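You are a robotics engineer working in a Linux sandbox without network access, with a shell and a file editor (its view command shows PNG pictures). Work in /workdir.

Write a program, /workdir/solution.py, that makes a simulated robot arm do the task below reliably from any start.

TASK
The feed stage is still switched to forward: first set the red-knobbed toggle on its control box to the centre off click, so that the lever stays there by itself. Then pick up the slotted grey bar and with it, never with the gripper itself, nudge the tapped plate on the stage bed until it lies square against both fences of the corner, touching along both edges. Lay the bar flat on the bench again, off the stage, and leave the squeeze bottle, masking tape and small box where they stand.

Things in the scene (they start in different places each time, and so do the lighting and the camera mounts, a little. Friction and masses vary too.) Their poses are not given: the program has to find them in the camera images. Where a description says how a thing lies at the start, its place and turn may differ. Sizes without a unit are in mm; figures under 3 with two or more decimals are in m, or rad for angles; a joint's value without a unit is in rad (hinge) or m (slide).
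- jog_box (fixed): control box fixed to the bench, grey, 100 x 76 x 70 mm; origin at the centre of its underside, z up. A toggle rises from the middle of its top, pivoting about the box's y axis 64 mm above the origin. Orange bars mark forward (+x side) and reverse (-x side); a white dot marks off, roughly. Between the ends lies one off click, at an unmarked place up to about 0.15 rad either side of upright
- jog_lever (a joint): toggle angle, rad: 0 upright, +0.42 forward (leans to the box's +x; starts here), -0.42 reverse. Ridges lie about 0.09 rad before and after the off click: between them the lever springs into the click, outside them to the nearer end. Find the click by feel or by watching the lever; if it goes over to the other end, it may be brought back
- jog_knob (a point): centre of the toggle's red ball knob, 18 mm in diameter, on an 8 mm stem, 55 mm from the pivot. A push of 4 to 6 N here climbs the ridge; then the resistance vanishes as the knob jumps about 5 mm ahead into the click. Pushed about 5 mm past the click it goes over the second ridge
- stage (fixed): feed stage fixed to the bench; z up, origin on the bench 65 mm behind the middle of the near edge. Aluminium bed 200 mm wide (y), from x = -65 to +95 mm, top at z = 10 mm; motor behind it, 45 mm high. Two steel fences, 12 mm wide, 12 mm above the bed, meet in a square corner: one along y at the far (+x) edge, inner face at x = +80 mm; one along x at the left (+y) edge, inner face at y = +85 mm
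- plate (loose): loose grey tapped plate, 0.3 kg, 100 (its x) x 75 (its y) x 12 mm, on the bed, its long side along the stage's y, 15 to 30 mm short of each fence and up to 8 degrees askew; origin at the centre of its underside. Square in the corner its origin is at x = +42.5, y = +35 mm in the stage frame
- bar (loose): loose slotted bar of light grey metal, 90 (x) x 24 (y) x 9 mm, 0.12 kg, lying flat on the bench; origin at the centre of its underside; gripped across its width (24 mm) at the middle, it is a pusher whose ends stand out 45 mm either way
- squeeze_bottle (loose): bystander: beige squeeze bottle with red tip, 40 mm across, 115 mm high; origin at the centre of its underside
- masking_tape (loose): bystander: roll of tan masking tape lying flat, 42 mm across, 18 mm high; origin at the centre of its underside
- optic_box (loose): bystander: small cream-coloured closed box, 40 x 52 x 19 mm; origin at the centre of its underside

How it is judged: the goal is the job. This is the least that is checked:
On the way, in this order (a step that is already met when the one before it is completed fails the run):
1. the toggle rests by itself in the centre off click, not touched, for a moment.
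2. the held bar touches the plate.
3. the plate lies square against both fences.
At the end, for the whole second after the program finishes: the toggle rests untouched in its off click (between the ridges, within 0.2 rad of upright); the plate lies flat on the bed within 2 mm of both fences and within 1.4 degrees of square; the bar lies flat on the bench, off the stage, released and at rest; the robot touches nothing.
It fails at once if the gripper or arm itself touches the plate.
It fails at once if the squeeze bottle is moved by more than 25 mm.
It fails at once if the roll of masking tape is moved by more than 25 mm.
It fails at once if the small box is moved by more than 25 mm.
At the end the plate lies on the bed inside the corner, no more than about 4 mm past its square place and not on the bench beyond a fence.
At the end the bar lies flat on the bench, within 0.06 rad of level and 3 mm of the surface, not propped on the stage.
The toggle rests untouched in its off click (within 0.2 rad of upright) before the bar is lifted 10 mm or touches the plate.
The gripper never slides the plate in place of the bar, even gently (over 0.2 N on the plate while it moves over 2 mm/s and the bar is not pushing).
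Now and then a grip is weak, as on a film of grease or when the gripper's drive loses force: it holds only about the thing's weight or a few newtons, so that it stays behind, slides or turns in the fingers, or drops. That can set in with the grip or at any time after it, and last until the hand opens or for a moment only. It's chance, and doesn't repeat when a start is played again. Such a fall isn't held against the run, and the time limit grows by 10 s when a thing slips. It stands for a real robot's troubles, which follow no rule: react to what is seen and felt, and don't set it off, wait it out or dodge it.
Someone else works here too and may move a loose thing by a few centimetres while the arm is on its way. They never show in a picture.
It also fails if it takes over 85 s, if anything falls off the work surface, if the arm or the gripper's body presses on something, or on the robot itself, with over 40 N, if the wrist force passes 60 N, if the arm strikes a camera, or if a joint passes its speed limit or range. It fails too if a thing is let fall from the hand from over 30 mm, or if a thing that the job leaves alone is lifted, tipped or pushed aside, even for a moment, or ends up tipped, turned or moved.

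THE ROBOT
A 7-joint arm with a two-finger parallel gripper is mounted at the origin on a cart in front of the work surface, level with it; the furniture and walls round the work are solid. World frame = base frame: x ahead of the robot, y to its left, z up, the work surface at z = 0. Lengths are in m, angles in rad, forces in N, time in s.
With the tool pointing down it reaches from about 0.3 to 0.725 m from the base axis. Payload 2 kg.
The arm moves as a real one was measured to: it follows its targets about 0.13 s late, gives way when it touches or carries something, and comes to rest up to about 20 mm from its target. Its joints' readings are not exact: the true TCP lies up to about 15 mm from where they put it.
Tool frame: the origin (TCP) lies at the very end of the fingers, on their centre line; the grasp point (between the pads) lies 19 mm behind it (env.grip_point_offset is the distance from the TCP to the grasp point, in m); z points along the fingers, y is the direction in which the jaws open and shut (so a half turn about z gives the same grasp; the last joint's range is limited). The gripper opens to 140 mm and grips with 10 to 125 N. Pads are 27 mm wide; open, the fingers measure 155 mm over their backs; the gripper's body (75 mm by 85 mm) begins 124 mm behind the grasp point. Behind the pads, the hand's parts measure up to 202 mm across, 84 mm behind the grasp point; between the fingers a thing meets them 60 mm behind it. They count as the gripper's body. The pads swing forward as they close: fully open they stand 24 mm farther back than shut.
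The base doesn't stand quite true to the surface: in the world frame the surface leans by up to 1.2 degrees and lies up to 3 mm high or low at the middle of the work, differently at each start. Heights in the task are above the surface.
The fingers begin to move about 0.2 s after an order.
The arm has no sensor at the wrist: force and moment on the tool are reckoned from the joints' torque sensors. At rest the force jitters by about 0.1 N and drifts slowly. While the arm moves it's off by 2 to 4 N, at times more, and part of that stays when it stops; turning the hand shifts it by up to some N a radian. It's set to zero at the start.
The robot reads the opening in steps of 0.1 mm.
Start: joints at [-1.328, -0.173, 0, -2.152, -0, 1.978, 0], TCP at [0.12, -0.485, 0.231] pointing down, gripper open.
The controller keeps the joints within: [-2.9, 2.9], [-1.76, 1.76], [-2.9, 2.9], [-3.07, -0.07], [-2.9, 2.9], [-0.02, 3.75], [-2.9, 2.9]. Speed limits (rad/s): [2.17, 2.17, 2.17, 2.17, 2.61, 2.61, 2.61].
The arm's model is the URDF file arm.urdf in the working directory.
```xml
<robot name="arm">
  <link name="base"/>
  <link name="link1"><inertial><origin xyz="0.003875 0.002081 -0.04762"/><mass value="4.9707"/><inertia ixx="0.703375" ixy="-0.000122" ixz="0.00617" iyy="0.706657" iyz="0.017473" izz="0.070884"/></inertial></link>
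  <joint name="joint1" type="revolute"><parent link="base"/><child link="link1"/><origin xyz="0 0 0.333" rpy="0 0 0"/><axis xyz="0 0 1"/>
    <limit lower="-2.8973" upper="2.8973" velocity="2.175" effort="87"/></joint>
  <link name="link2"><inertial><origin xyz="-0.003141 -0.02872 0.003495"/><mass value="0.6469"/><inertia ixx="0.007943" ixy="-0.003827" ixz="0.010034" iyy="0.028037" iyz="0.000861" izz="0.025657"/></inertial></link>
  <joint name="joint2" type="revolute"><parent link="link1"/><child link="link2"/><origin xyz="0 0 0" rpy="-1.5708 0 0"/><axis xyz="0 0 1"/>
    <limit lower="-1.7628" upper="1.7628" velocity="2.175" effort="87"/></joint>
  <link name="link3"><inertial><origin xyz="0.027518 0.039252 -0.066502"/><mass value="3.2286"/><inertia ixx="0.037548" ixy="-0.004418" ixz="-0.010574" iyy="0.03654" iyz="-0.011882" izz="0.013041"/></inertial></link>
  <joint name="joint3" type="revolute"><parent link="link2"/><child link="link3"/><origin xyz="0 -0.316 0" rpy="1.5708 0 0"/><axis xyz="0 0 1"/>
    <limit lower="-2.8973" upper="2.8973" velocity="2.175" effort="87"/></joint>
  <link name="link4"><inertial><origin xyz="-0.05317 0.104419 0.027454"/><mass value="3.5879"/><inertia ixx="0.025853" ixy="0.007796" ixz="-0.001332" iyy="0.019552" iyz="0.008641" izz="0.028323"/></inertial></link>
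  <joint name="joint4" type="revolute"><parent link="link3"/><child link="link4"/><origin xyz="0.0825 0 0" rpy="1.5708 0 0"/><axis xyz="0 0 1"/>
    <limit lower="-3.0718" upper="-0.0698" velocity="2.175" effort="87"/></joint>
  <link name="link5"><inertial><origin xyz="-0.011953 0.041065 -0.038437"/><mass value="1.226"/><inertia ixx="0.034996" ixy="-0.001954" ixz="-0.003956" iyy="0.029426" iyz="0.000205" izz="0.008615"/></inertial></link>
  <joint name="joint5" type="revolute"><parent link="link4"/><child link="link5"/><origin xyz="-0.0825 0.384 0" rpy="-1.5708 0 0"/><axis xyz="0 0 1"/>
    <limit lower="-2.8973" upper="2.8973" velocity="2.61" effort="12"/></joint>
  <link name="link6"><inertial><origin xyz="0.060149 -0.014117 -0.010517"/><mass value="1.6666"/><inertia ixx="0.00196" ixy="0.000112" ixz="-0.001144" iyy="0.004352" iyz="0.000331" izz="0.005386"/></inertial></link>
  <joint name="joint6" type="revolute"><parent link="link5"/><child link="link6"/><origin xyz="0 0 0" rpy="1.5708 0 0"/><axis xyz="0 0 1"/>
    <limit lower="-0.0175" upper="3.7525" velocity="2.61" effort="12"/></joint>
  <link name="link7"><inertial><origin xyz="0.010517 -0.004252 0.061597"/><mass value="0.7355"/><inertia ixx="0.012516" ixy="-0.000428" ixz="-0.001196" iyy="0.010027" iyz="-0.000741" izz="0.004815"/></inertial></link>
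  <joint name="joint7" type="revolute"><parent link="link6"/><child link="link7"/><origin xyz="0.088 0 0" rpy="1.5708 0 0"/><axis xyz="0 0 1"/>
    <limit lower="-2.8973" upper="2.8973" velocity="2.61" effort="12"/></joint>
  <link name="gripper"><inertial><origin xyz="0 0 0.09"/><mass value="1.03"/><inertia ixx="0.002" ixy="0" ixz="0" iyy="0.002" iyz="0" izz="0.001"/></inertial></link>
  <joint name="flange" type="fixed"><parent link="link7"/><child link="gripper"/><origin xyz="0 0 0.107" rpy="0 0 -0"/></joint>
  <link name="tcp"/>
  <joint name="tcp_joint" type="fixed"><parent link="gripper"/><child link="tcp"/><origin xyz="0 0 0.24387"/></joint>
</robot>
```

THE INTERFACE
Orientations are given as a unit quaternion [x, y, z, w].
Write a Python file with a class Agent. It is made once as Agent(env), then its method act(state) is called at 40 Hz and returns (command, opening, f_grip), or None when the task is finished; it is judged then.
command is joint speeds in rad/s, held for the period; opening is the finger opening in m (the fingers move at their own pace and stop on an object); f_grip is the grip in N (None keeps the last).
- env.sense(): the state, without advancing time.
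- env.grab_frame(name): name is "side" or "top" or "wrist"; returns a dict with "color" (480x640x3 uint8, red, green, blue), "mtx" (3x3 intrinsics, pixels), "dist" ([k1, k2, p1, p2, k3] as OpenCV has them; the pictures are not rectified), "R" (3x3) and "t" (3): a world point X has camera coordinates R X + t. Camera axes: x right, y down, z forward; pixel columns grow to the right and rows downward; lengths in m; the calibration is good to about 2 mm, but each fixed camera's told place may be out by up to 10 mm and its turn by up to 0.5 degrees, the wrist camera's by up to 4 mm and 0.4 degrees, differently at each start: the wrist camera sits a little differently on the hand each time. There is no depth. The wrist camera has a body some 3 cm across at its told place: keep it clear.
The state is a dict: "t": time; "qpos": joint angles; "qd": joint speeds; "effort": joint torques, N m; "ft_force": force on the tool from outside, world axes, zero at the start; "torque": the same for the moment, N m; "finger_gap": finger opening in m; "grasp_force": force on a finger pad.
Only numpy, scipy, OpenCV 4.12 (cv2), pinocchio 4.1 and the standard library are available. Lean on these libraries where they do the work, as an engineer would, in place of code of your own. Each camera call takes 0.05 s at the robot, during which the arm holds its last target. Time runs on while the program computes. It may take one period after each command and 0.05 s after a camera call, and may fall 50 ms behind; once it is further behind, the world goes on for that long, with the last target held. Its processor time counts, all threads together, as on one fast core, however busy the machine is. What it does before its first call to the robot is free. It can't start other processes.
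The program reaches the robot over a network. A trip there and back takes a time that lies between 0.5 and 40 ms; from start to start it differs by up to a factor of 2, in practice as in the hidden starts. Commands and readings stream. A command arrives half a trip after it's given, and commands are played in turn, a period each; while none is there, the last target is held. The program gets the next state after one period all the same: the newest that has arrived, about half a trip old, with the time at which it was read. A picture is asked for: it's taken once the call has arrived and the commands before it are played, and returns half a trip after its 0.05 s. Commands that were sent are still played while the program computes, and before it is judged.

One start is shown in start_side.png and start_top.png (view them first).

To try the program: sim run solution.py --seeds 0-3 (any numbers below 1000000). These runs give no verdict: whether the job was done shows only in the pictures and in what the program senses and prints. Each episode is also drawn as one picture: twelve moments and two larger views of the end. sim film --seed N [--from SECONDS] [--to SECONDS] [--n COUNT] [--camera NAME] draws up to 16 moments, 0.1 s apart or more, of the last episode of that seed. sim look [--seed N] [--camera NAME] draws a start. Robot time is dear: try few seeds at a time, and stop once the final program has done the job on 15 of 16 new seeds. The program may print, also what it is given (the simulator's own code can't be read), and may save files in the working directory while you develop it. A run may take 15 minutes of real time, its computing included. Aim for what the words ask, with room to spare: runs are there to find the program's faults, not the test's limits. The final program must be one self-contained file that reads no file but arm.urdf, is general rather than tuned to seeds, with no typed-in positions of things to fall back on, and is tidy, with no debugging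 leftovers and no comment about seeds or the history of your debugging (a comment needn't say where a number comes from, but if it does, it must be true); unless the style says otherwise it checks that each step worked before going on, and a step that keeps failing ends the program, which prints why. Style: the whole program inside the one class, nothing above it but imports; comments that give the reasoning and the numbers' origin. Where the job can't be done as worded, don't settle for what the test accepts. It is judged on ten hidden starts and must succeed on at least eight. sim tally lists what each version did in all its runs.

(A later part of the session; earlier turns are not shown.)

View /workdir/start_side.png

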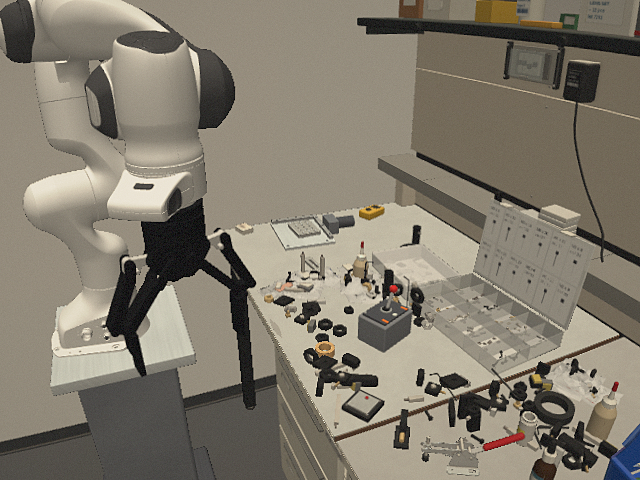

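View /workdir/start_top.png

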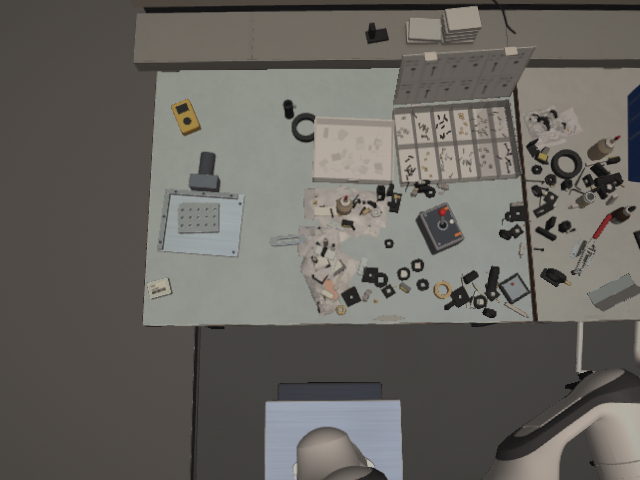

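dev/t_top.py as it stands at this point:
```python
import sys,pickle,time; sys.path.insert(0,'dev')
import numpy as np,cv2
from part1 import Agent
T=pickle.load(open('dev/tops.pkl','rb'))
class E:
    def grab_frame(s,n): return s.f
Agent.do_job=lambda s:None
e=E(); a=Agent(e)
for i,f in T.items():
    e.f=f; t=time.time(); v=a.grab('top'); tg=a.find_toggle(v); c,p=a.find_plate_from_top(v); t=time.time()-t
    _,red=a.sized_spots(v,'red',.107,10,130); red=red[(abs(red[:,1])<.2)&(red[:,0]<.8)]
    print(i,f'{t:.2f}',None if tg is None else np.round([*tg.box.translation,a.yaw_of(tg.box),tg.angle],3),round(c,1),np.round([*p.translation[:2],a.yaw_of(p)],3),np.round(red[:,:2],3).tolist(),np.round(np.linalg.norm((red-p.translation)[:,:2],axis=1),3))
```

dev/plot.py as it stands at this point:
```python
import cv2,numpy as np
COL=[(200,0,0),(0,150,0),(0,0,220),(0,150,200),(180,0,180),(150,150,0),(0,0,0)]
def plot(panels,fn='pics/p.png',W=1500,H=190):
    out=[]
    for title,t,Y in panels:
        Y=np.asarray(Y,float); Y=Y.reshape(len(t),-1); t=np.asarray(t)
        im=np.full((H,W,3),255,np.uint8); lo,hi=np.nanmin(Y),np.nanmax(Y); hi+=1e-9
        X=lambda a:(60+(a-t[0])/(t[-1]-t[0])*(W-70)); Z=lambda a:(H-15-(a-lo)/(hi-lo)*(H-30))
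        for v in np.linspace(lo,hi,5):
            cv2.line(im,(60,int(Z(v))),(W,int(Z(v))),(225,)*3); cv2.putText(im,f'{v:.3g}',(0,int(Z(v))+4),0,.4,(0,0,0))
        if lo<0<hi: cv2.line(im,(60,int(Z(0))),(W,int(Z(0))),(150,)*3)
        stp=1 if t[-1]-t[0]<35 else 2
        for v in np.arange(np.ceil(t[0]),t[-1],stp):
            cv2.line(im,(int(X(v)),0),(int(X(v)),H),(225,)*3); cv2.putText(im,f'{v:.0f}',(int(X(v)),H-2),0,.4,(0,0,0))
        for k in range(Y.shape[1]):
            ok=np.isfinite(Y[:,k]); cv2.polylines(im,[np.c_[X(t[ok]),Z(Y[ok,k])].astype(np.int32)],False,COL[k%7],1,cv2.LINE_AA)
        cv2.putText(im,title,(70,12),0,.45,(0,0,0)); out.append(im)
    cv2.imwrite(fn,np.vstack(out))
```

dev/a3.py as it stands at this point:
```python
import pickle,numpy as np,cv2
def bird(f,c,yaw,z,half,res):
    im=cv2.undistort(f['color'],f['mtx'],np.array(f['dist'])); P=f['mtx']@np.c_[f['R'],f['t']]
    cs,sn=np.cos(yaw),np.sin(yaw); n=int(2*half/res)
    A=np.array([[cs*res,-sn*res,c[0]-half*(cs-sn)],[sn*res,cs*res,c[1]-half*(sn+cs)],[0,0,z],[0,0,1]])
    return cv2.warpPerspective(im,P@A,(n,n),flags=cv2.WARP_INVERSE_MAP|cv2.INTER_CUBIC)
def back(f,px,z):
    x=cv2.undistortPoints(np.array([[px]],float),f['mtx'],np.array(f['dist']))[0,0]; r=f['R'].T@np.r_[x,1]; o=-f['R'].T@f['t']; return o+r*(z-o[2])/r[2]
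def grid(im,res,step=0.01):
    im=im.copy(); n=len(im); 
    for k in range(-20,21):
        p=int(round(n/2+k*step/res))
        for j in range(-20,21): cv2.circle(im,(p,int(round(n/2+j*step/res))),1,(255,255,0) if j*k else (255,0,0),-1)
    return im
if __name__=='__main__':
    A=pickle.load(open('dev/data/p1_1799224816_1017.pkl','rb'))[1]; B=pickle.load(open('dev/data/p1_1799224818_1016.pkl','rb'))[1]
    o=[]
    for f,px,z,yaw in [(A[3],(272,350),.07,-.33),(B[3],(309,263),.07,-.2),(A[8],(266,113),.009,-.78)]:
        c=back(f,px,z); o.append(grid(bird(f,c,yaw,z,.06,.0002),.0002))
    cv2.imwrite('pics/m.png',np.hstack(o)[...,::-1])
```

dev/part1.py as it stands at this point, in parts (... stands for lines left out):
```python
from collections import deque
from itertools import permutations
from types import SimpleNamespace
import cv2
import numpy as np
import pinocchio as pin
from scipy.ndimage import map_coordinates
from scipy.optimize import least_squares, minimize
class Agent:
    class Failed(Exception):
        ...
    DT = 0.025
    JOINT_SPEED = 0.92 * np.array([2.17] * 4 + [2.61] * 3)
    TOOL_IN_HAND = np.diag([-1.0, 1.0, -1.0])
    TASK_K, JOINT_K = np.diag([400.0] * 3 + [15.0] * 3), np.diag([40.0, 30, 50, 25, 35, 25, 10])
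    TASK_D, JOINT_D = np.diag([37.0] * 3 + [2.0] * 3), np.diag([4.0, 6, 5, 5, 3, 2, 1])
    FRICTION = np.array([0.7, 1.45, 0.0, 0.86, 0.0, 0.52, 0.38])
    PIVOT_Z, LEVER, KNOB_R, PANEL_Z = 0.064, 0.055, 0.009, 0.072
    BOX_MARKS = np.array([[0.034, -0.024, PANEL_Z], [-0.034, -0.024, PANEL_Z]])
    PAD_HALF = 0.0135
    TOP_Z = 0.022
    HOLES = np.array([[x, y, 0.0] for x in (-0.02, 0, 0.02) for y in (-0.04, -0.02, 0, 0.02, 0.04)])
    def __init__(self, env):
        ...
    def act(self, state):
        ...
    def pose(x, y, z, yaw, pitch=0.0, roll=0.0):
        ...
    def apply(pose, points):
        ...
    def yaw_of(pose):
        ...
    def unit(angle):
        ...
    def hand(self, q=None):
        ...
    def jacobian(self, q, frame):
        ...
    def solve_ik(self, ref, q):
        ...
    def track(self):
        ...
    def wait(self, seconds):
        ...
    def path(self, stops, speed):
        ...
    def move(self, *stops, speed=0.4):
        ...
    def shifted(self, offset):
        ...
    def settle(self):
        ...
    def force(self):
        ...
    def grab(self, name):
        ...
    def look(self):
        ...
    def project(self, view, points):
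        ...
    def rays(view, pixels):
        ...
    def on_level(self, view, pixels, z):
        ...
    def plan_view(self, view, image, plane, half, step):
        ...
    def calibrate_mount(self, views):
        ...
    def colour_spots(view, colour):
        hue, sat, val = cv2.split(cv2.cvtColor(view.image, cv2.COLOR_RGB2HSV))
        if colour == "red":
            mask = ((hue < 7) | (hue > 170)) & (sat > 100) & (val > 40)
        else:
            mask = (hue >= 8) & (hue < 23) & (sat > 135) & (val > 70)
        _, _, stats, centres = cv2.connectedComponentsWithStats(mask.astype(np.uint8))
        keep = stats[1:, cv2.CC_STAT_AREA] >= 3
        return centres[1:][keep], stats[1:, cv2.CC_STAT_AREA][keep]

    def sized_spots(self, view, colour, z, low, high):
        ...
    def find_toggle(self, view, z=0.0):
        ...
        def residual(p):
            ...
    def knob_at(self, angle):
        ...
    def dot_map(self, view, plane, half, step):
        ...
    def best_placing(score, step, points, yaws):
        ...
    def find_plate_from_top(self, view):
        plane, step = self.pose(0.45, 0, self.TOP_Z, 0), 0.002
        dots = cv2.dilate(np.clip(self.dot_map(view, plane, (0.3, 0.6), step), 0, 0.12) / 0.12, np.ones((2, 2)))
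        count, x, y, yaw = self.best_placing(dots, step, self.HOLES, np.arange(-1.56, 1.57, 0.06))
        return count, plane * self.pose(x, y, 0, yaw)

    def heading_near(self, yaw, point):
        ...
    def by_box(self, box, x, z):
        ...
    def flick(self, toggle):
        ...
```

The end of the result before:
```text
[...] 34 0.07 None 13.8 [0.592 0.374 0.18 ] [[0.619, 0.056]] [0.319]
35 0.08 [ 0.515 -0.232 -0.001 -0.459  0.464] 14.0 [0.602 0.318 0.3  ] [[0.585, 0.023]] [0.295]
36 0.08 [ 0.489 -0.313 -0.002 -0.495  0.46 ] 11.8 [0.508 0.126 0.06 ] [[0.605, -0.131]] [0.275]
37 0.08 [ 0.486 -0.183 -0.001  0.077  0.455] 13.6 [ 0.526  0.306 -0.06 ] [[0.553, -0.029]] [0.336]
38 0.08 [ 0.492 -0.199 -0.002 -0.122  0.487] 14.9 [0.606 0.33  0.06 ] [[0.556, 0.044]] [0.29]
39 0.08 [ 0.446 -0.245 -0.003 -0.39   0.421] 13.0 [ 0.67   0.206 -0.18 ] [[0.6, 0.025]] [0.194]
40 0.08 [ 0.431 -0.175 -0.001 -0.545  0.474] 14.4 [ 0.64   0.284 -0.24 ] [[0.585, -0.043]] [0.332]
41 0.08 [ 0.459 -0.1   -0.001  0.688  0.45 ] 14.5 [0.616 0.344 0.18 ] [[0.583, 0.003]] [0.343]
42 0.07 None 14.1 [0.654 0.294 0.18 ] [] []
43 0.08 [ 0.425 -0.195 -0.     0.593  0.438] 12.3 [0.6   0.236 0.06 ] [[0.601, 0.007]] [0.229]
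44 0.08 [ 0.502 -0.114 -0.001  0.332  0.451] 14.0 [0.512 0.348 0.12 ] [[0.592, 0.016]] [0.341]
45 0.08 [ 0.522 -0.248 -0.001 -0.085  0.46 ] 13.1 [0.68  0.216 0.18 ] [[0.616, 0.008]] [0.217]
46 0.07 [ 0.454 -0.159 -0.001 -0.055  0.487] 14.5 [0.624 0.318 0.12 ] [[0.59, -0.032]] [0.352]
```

```bash
cd /workdir; python -c "
import pickle,numpy as np,cv2
T=pickle.load(open('dev/tops.pkl','rb'))
ims=[T[i]['color'][170:290,290:470] for i in [15,31,34,42,6,20]]
cv2.imwrite('pics/m2.png',cv2.resize(np.vstack([np.hstack(ims[:3]),np.hstack(ims[3:])])[...,::-1],None,fx=3.4,fy=3.4,interpolation=0))
for im in ims:
  h=cv2.cvtColor(im,cv2.COLOR_RGB2HSV); n,l,st,c=cv2.connectedComponentsWithStats(((h[...,1]>85)&(h[...,2]>40)).astype(np.uint8))
  print([(c[k].round().astype(int).tolist(),int(st[k,4]),h[l==k][h[l==k][:,1].argmax()].tolist()) for k in range(1,n) if st[k,4]>1])
"
```

View /workdir/pics/m2.png

```text
[([25, 15], 5, [178, 126, 117]), ([73, 67], 70, [0, 158, 160]), ([89, 91], 19, [17, 128, 170]), ([128, 116], 34, [16, 89, 144])]
[([26, 32], 6, [0, 166, 106]), ([147, 34], 62, [1, 187, 86]), ([74, 33], 3, [19, 90, 99]), ([68, 37], 4, [17, 94, 95]), ([52, 51], 13, [23, 106, 77]), ([156, 61], 20, [17, 138, 161]), ([157, 105], 123, [14, 115, 60]), ([113, 111], 14, [23, 109, 70])]
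[([20, 14], 4, [179, 109, 112]), ([143, 22], 61, [1, 158, 165]), ([152, 49], 20, [13, 144, 170]), ([162, 118], 2, [17, 86, 133])]
[([35, 42], 5, [179, 121, 116]), ([128, 75], 69, [0, 159, 159]), ([136, 103], 20, [15, 139, 165])]
[([35, 13], 3, [179, 124, 115]), ([137, 67], 65, [0, 155, 148]), ([142, 95], 20, [14, 140, 155]), ([108, 116], 2, [23, 86, 101])]
[([101, 22], 19, [18, 94, 120]), ([19, 28], 3, [17, 94, 117]), ([71, 37], 23, [18, 95, 129]), ([44, 40], 7, [18, 91, 107]), ([31, 49], 9, [0, 166, 100]), ([51, 52], 14, [22, 107, 95]), ([104, 69], 47, [1, 159, 130]), ([112, 73], 22, [10, 149, 145]), ([100, 99], 22, [10, 150, 143]), ([178, 117], 16, [15, 99, 132])]
```

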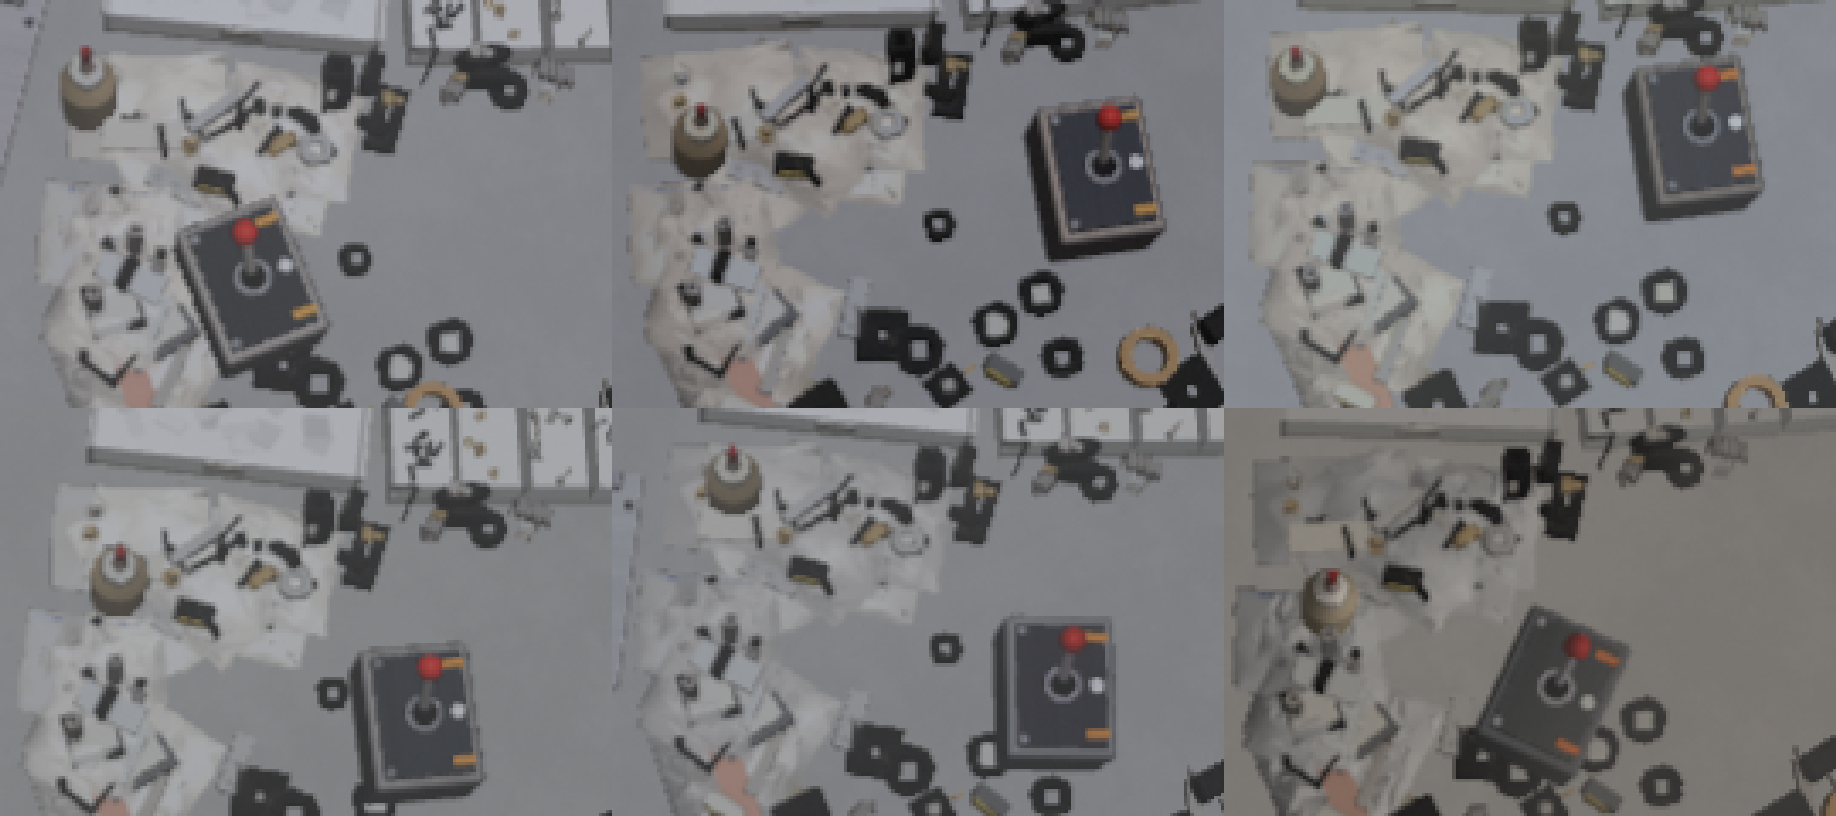

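```bash
cd /workdir; python - <<'E'
s=open('dev/part1.py').read()
s=s.replace('''        hue, sat, val = cv2.split(cv2.cvtColor(view.image, cv2.COLOR_RGB2HSV))
        if colour == "red":
            mask = ((hue < 7) | (hue > 170)) & (sat > 100) & (val > 40)
        else:
            mask = (hue >= 8) & (hue < 23) & (sat > 135) & (val > 70)''','''        sample = view.image[::8, ::8].reshape(-1, 3) + 1.0
        sample = sample[sample.sum(axis=1) >= np.median(sample.sum(axis=1))]
        tint = np.median(sample / sample.mean(axis=1, keepdims=True), axis=0)
        hue, sat, val = cv2.split(cv2.cvtColor(cv2.transform(view.image, np.diag(1 / tint)), cv2.COLOR_RGB2HSV))
        if colour == "red":
            mask = ((hue < 5) | (hue > 170)) & (sat > 65) & (val > 45)
        else:
            mask = (hue >= 7) & (hue < 23) & (sat > 85) & (val > 80)''').replace('130, 450)','130, 500)').replace('20, 220)','20, 240)')
s=s.replace('''        dots = cv2.dilate(np.clip(self.dot_map(view, plane, (0.3, 0.6), step), 0, 0.12) / 0.12, np.ones((2, 2)))''','''        dots = cv2.dilate(np.clip(self.dot_map(view, plane, (0.3, 0.6), step), 0, 0.06) / 0.06, np.ones((2, 2)))''')
open('dev/part1.py','w').write(s)
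E
sed -i 's/.107,10,130/.107,10,200/' dev/t_top.py; python dev/t_top.py | cut -c1-170
cat > dev/dbg1.py <<'E'

import pickle,os,time
Base=Agent
class Agent(Base):
    def __init__(s,env):
        s.log=[]; s.frames=[]; s.trace=[]; super().__init__(env)
    def act(s,st):
        r=super().act(st); s.log.append(dict(st,qt=s.target.copy(),ref=s.ref.copy(),p=s.hand().translation.copy()))
        if r is None: pickle.dump((s.log,s.frames,s.trace),open(f'dev/data/p2_{s.tag}.pkl','wb'))
        return r
    def grab(s,n):
        v=super().grab(n); s.frames.append(v); v.t=s.state['t']; v.gap=s.state['finger_gap']; return v
    def do_job(s):
        np.set_printoptions(precision=4,suppress=True,linewidth=150)
        top=s.grab('top'); first=s.grab('wrist'); tg=s.find_toggle(top); c,plate=s.find_plate_from_top(top)
        s.tag='%d_%d'%tuple(plate.translation[:2]*1000); print(s.tag)
        yield from s.move(s.by_box(tg.box,0.07,0.17))
        v=yield from s.look(); s.calibrate_mount([first,v]); print('mount',s.mount_error)
        tg=s.find_toggle(v); print(tg.box.translation,s.yaw_of(tg.box),tg.angle)
        s.opening=0
        yield from s.wait(0.4)
        yield from s.move(s.by_box(tg.box,0.055,0.105),speed=0.15)
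        v=yield from s.look(); tg=s.find_toggle(v); print(tg.box.translation,s.yaw_of(tg.box),tg.angle)
        yield from s.move(s.by_box(tg.box,0.050,0.105)); yield from s.settle()
        yield from s.flick(tg)
        v=yield from s.look(); tg=s.find_toggle(v); print(tg and (tg.box.translation,s.yaw_of(tg.box),tg.angle))
        s.opening=0.14
        yield from s.move(s.shifted([0,0,0.08]),[0.55,0.22,0.2,np.pi,0])
        yield from s.look()
        p=plate.translation
        yield from s.move([p[0]-0.02,p[1]-0.06,0.15,np.pi/2,0]); yield from s.look()
        s.opening=0.04
        yield from s.move([p[0],p[1]-0.1,0.14,np.pi/2,0.25]); yield from s.look()
        yield from s.move([0.45,0.05,0.14,np.pi/2,0]); yield from s.look()
        yield from s.move([0.45,0.2,0.14,1.5*np.pi,0]); yield from s.look()
        yield from s.move([0.47,0.15,0.05,1.5*np.pi,0]); yield from s.look()
        yield from s.move([p[0]-.09,p[1],0.06,s.heading_near(6.2,p),0.25]); yield from s.look()
E
cat dev/part1.py dev/dbg1.py > dev/run1.py; sim run dev/run1.py --seeds 43
```

```text
1 0.08 [ 0.463 -0.174 -0.002 -0.24   0.443] 14.6 [0.642 0.212 0.18 ] [[0.553, 0.011]] [0.22]
2 0.07 [ 0.56  -0.216 -0.001 -0.353  0.468] 15.0 [ 0.628  0.306 -0.24 ] [[0.602, -0.015]] [0.322]
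3 0.06 [ 0.543 -0.185 -0.002  0.394  0.609] 14.4 [ 0.644  0.236 -0.06 ] [[0.605, 0.028]] [0.212]
4 0.06 [ 0.506 -0.115 -0.003 -0.138  0.454] 15.0 [ 0.568  0.336 -0.24 ] [[0.608, 0.048]] [0.291]
5 0.06 [ 0.414 -0.09  -0.001 -0.267  0.459] 15.0 [ 0.556  0.144 -0.18 ] [[0.606, -0.036]] [0.186]
6 0.06 [ 0.485 -0.204 -0.003  0.035  0.449] 15.0 [ 0.574  0.212 -0.12 ] [[0.626, 0.029]] [0.19]
7 0.06 [ 0.489 -0.225 -0.001 -0.614  0.47 ] 15.0 [ 0.638  0.298 -0.06 ] [[0.58, -0.005]] [0.308]
8 0.06 [ 0.49  -0.253 -0.001 -0.39   0.447] 15.0 [0.606 0.334 0.06 ] [[0.576, 0.027]] [0.308]
9 0.06 [ 0.469 -0.172 -0.001 -0.163  0.513] 15.0 [0.528 0.342 0.24 ] [[0.571, -0.007]] [0.351]
10 0.07 [ 0.461 -0.079 -0.002  0.318  0.444] 14.5 [ 0.604  0.244 -0.06 ] [[0.596, 0.055]] [0.189]
11 0.06 [ 0.48  -0.153 -0.001 -0.262  0.503] 15.0 [ 0.646  0.254 -0.3  ] [[0.588, 0.052]] [0.21]
12 0.06 [ 0.47  -0.131 -0.001 -0.024  0.483] 15.0 [ 0.646  0.274 -0.24 ] [[0.61, -0.025]] [0.301]
13 0.06 [ 0.571 -0.037 -0.     0.832  0.44 ] 15.0 [ 0.63   0.308 -0.24 ] [[0.487, -0.092]] [0.424]
14 0.06 [ 0.486 -0.194 -0.002 -0.422  0.432] 15.0 [0.562 0.132 0.24 ] [[0.616, -0.058]] [0.198]
15 0.06 [ 0.49  -0.056 -0.002  0.41   0.48 ] 15.0 [ 0.65   0.218 -0.24 ] [[0.629, 0.064]] [0.155]
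16 0.07 [ 0.57  -0.122 -0.002  0.173  0.451] 15.0 [0.67  0.234 0.06 ] [[0.592, -0.005]] [0.252]
17 0.07 [ 0.457 -0.159 -0.001 -0.181  0.488] 15.0 [0.618 0.252 0.   ] [[0.544, -0.039]] [0.3]
18 0.06 [ 0.566 -0.141 -0.001  0.068  0.448] 14.5 [ 0.652  0.296 -0.12 ] [[0.626, 0.051]] [0.246]
19 0.07 [ 0.427 -0.102 -0.002  0.294  0.437] 15.0 [ 0.628  0.262 -0.18 ] [[0.631, 0.009]] [0.253]
20 0.07 [ 0.477 -0.13  -0.001 -0.452  0.481] 11.9 [0.582 0.266 0.18 ] [[0.55, 0.022]] [0.246]
21 0.06 [ 0.487 -0.076 -0.002  0.492  0.443] 14.8 [ 0.646  0.228 -0.3  ] [[0.591, 0.003]] [0.231]
22 0.06 [ 0.433 -0.145 -0.002 -0.266  0.442] 15.0 [0.626 0.248 0.18 ] [[0.578, 0.008]] [0.245]
23 0.07 [ 0.457 -0.088  0.    -0.003  0.468] 15.0 [ 0.646  0.216 -0.24 ] [[0.606, 0.041]] [0.179]
24 0.07 [ 0.568 -0.068 -0.002  0.183  0.469] 15.0 [ 0.558  0.322 -0.12 ] [[0.542, 0.019]] [0.304]
25 0.07 [ 0.588 -0.276 -0.001  0.116  0.443] 15.0 [0.648 0.22  0.   ] [[0.609, 0.006]] [0.217]
26 0.07 [ 0.565 -0.234 -0.001 -0.33   0.496] 15.0 [0.654 0.22  0.   ] [[0.615, 0.019]] [0.205]
27 0.07 [ 0.543 -0.18  -0.001 -0.013  0.439] 14.9 [ 0.646  0.262 -0.18 ] [[0.632, 0.041]] [0.221]
28 0.07 [ 0.501 -0.244 -0.001  0.147  0.446] 15.0 [ 0.668  0.214 -0.06 ] [[0.616, -0.03]] [0.25]
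29 0.06 [ 0.513 -0.186 -0.002  0.074  0.464] 14.9 [ 0.632  0.2   -0.12 ] [[0.559, 0.023]] [0.192]
30 0.07 [ 0.474 -0.268 -0.001  0.314  0.42 ] 15.0 [ 0.542  0.348 -0.06 ] [[0.584, -0.005]] [0.356]
31 0.07 [ 0.537 -0.241 -0.001  0.048  0.453] 15.0 [ 0.614  0.264 -0.06 ] [[0.587, 0.036]] [0.23]
32 0.07 [ 0.485 -0.251 -0.001 -0.345  0.461] 14.8 [0.61  0.342 0.   ] [[0.539, -0.031]] [0.38]
33 0.06 [ 0.571 -0.268 -0.002 -0.145  0.444] 15.0 [ 0.67   0.242 -0.12 ] [[0.609, -0.027]] [0.275]
34 0.07 [ 0.567 -0.22  -0.002  0.095  0.462] 15.0 [0.592 0.374 0.18 ] [[0.618, 0.056]] [0.319]
35 0.07 [ 0.515 -0.232 -0.001 -0.466  0.46 ] 15.0 [0.602 0.318 0.3  ] [[0.584, 0.024]] [0.295]
36 0.06 [ 0.488 -0.313 -0.002 -0.478  0.478] 14.8 [0.51  0.126 0.06 ] [[0.604, -0.132]] [0.274]
37 0.07 [ 0.486 -0.182 -0.     0.053  0.445] 15.0 [ 0.526  0.306 -0.06 ] [[0.552, -0.029]] [0.336]
38 0.06 [ 0.492 -0.199 -0.002 -0.121  0.493] 15.0 [0.606 0.33  0.06 ] [[0.554, 0.044]] [0.291]
39 0.07 [ 0.446 -0.245 -0.002 -0.39   0.421] 14.6 [ 0.67   0.206 -0.18 ] [[0.6, 0.026]] [0.193]
40 0.08 [ 0.431 -0.175 -0.001 -0.551  0.472] 15.0 [ 0.64   0.284 -0.18 ] [[0.584, -0.043]] [0.332]
41 0.07 [ 0.459 -0.1   -0.     0.686  0.451] 15.0 [0.614 0.344 0.18 ] [[0.583, 0.004]] [0.342]
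42 0.07 [ 0.494 -0.188 -0.001  0.149  0.46 ] 15.0 [0.654 0.294 0.18 ] [[0.583, 0.025]] [0.278]
43 0.07 [ 0.425 -0.196 -0.001  0.603  0.436] 15.0 [0.6   0.236 0.06 ] [[0.601, 0.007]] [0.229]
44 0.07 [ 0.502 -0.114 -0.001  0.328  0.451] 14.4 [0.512 0.346 0.12 ] [[0.592, 0.016]] [0.339]
45 0.07 [ 0.522 -0.247 -0.001 -0.087  0.45 ] 13.4 [0.678 0.216 0.18 ] [[0.616, 0.009]] [0.216]
46 0.07 [ 0.454 -0.158 -0.001 -0.06   0.48 ] 15.0 [0.624 0.316 0.12 ] [[0.589, -0.031]] [0.349]
seed 43: ran (21.36 s)
  peaks (forces smoothed over 0.04 s; joint_speed as a share of its limit): {'wrist_N': 6.65, 'joint_speed': 0.92}
  printed:
    606_230
    mount [-0.0028  0.0006 -0.0012]
    [ 0.4351 -0.2054  0.0072] 0.6050801762002826 0.4080676513844886
    [ 0.4345 -0.2059  0.0076] 0.6049742195502553 0.4143111065901055
    (array([ 0.4345, -0.2061,  0.0082]), np.float64(0.6050255922355167), np.float64(-0.4241181139217214))
seed 43 drawn, picture: /workdir/pics/film_3_43.png
1 run
```

```bash
cd /workdir; cat > dev/show2.py <<'E'
import sys,pickle,cv2,numpy as np
sys.path.insert(0,'dev'); from plot import plot
log,fr,tr=pickle.load(open(sys.argv[1],'rb'))[:3]
ims=[f.image[...,::-1] for f in fr]
idx=[int(a) for a in sys.argv[2:]] or range(len(ims))
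ims=[ims[i] for i in idx]
while len(ims)%3: ims.append(ims[0]*0)
cv2.imwrite('pics/m.png',np.vstack([np.hstack(ims[i:i+3]) for i in range(0,len(ims),3)]))
g=lambda k:np.array([l[k] for l in log]); t=g('t'); tr=np.array(tr)
e=g('p')[3:]-g('ref')[:-3,:3]
P=[('err mm',t[3:],np.clip(e*1e3,-8,8)),('qd',t,g('qd')),('F',t,g('ft_force'))]
if len(tr): P+=[('angle',tr[:,0],tr[:,1]),('load',tr[:,0],tr[:,2]),('v',tr[:,0],tr[:,3])]
plot(P)
E
python dev/show2.py dev/data/p2_606_230.pkl 2 3 5 6 7 8 9 10 11
```

View /workdir/pics/p.png

View /workdir/pics/m.png

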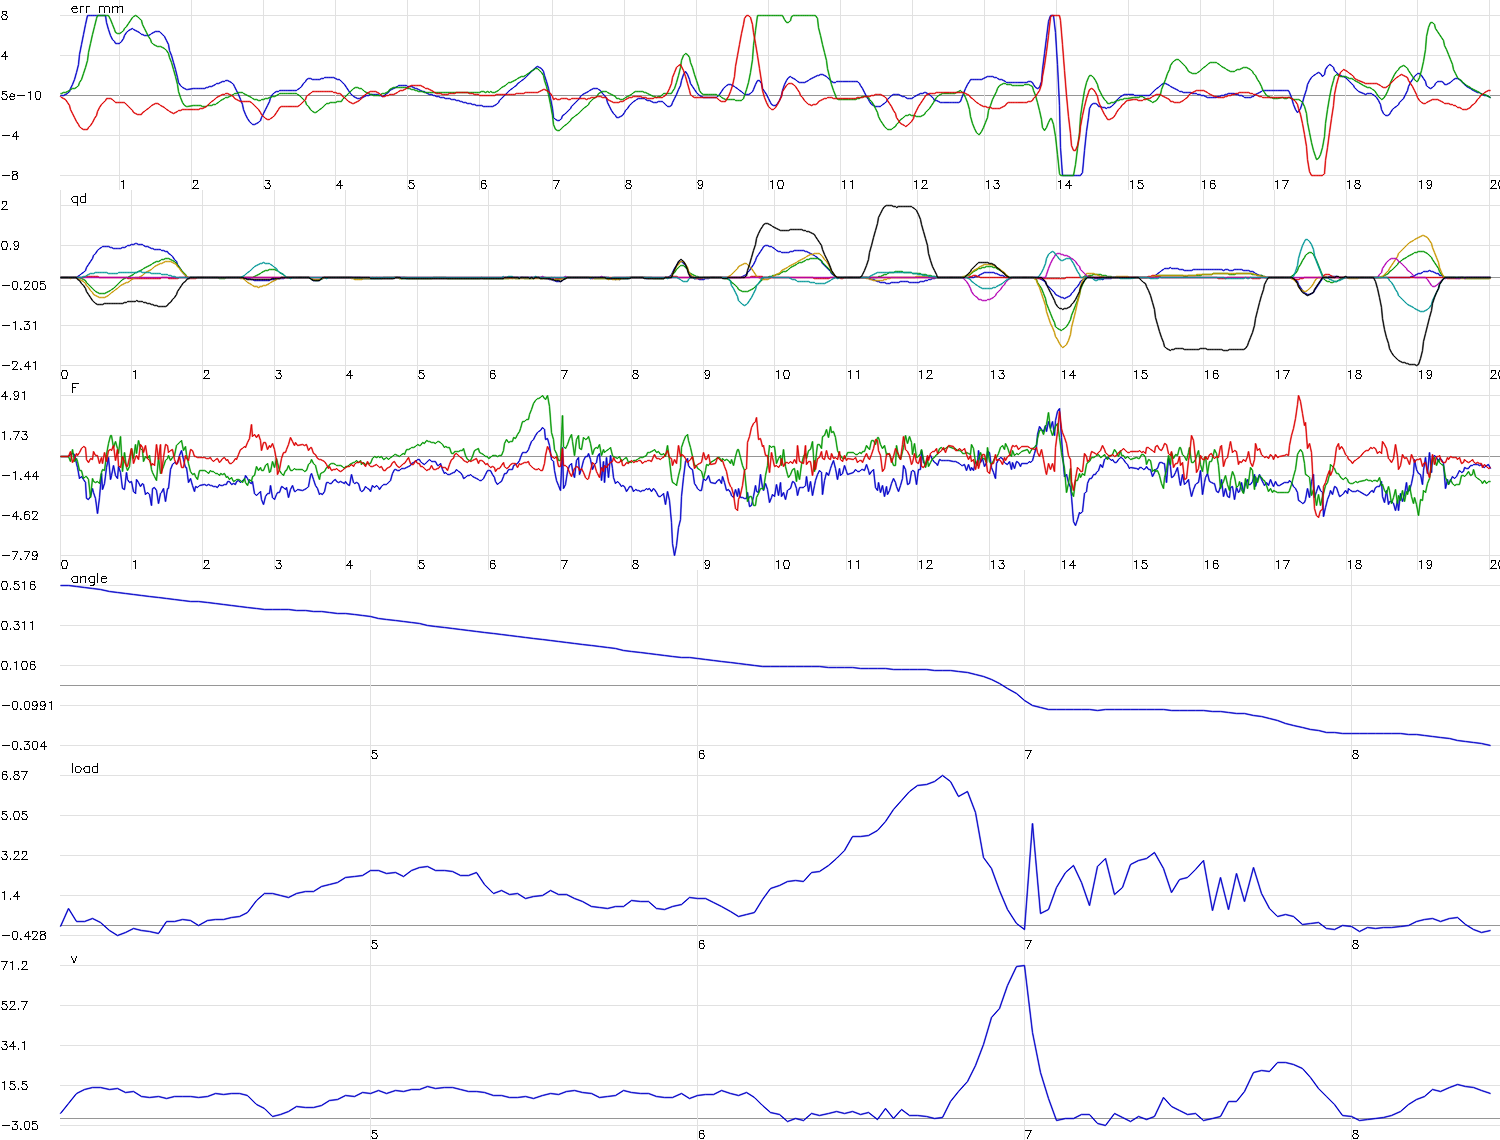

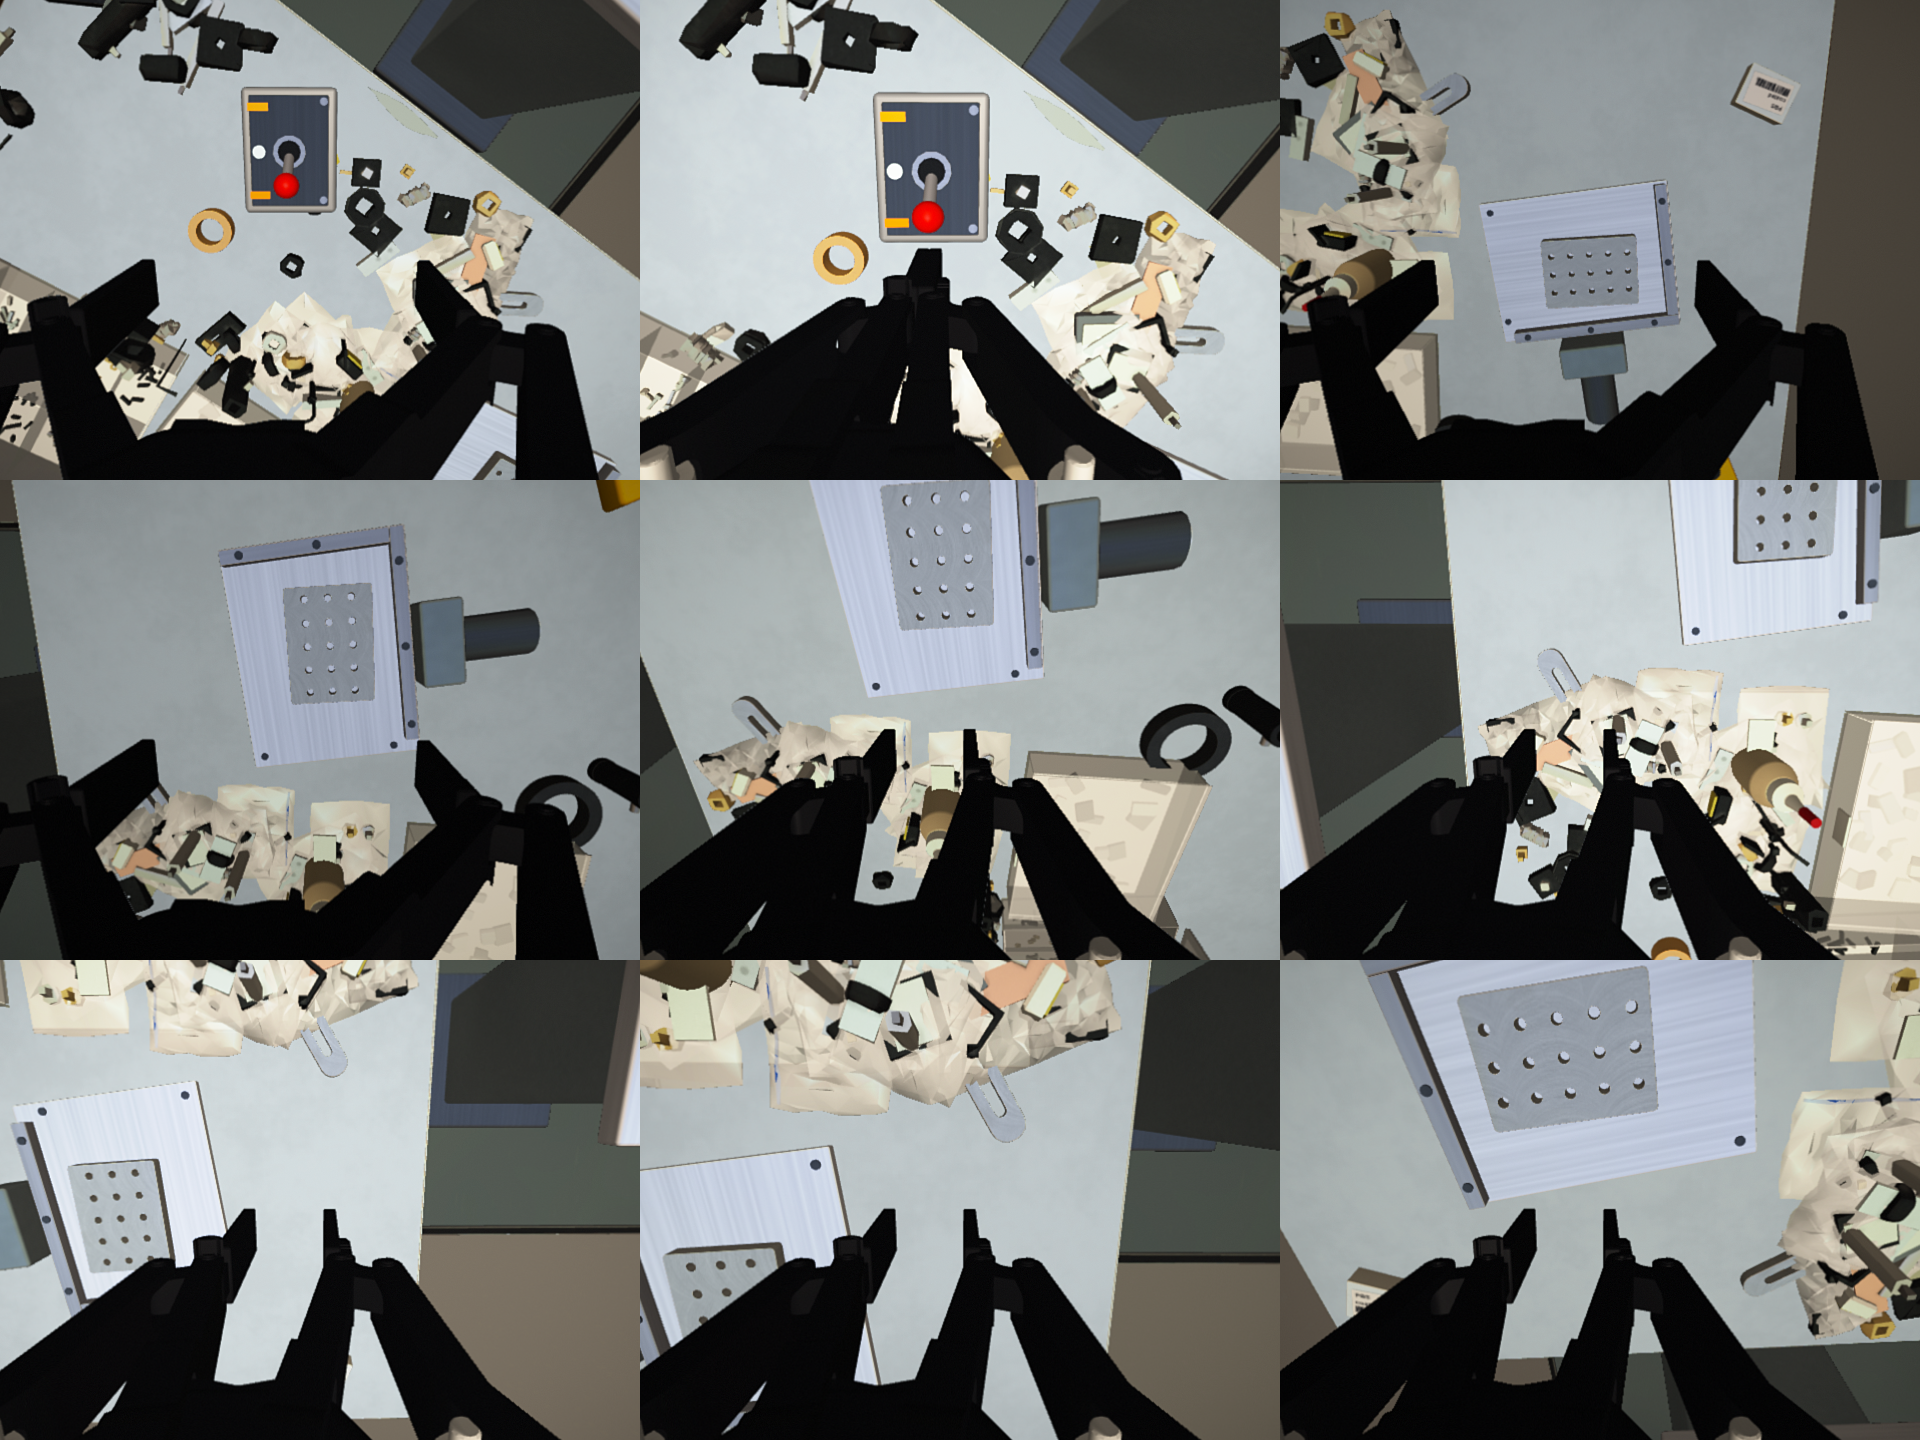

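```bash
cd /workdir; cat > dev/a4.py <<'E'
import sys,pickle; sys.path.insert(0,'dev')
import numpy as np,cv2
from part1 import Agent
from scipy.optimize import least_squares
from a3 import grid
np.set_printoptions(precision=4,suppress=True,linewidth=150)
Agent.do_job=lambda s:None
a=Agent(None); fr=pickle.load(open('dev/data/p2_606_230.pkl','rb'))[1]; v=fr[6]
# plate top corners and hole centres picked by eye give the plane; refined below by eye on the grid
px=np.array([[303.5,119],[328,117.5],[351,116.5],[310,211.5],[332.5,210.5],[355,209]]); X=np.array([[-.02,.04,0],[0,.04,0],[.02,.04,0],[-.02,-.04,0],[0,-.04,0],[.02,-.04,0]])
f=least_squares(lambda p:(a.project(v,a.apply(a.pose(*p),X))-px).ravel(),[.6,.23,.02,0]); print(f.x,f.fun); z=f.x[2]
S=a.on_level(v,[[238.5,75],[316.3,64.7],[399,80.6],[405.3,166],[411.5,243.7]],z); B=a.on_level(v,[[265,276.7],[393.7,265]],z-.012)
d=S[2]-S[4]; yaw=np.arctan2(d[1],d[0])-np.pi/2; st=a.pose(0,0,0,yaw); L=a.apply(st.inverse(),S); o=np.array([L[2:,0].mean()-.086,L[:2,1].mean()-.091,z-.022]); st=st*a.pose(*o,0)
print(a.apply(st.inverse(),np.r_[S,B]))
o=[grid(a.plan_view(v,v.image,st*a.pose(0,0,h,0),(.12,.12),.00025),.00025) for h in (.022,.010)]
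cv2.imwrite('pics/m.png',np.hstack(o)[...,::-1])
E
python dev/a4.py
```

View /workdir/pics/m.png

```text
[0.6119 0.2254 0.0283 0.0632] [ 0.5556  0.0276 -0.4705  0.088   0.0384 -0.3537  0.2006  0.2163 -0.0537 -0.0822 -0.2765  0.1176]
[[-0.0457  0.0911  0.022 ]
 [ 0.0193  0.0909  0.022 ]
 [ 0.0861  0.07    0.022 ]
 [ 0.0859 -0.0007  0.022 ]
 [ 0.0861 -0.0714  0.022 ]
 [-0.0544 -0.0898  0.01  ]
 [ 0.07   -0.0938  0.01  ]]
```

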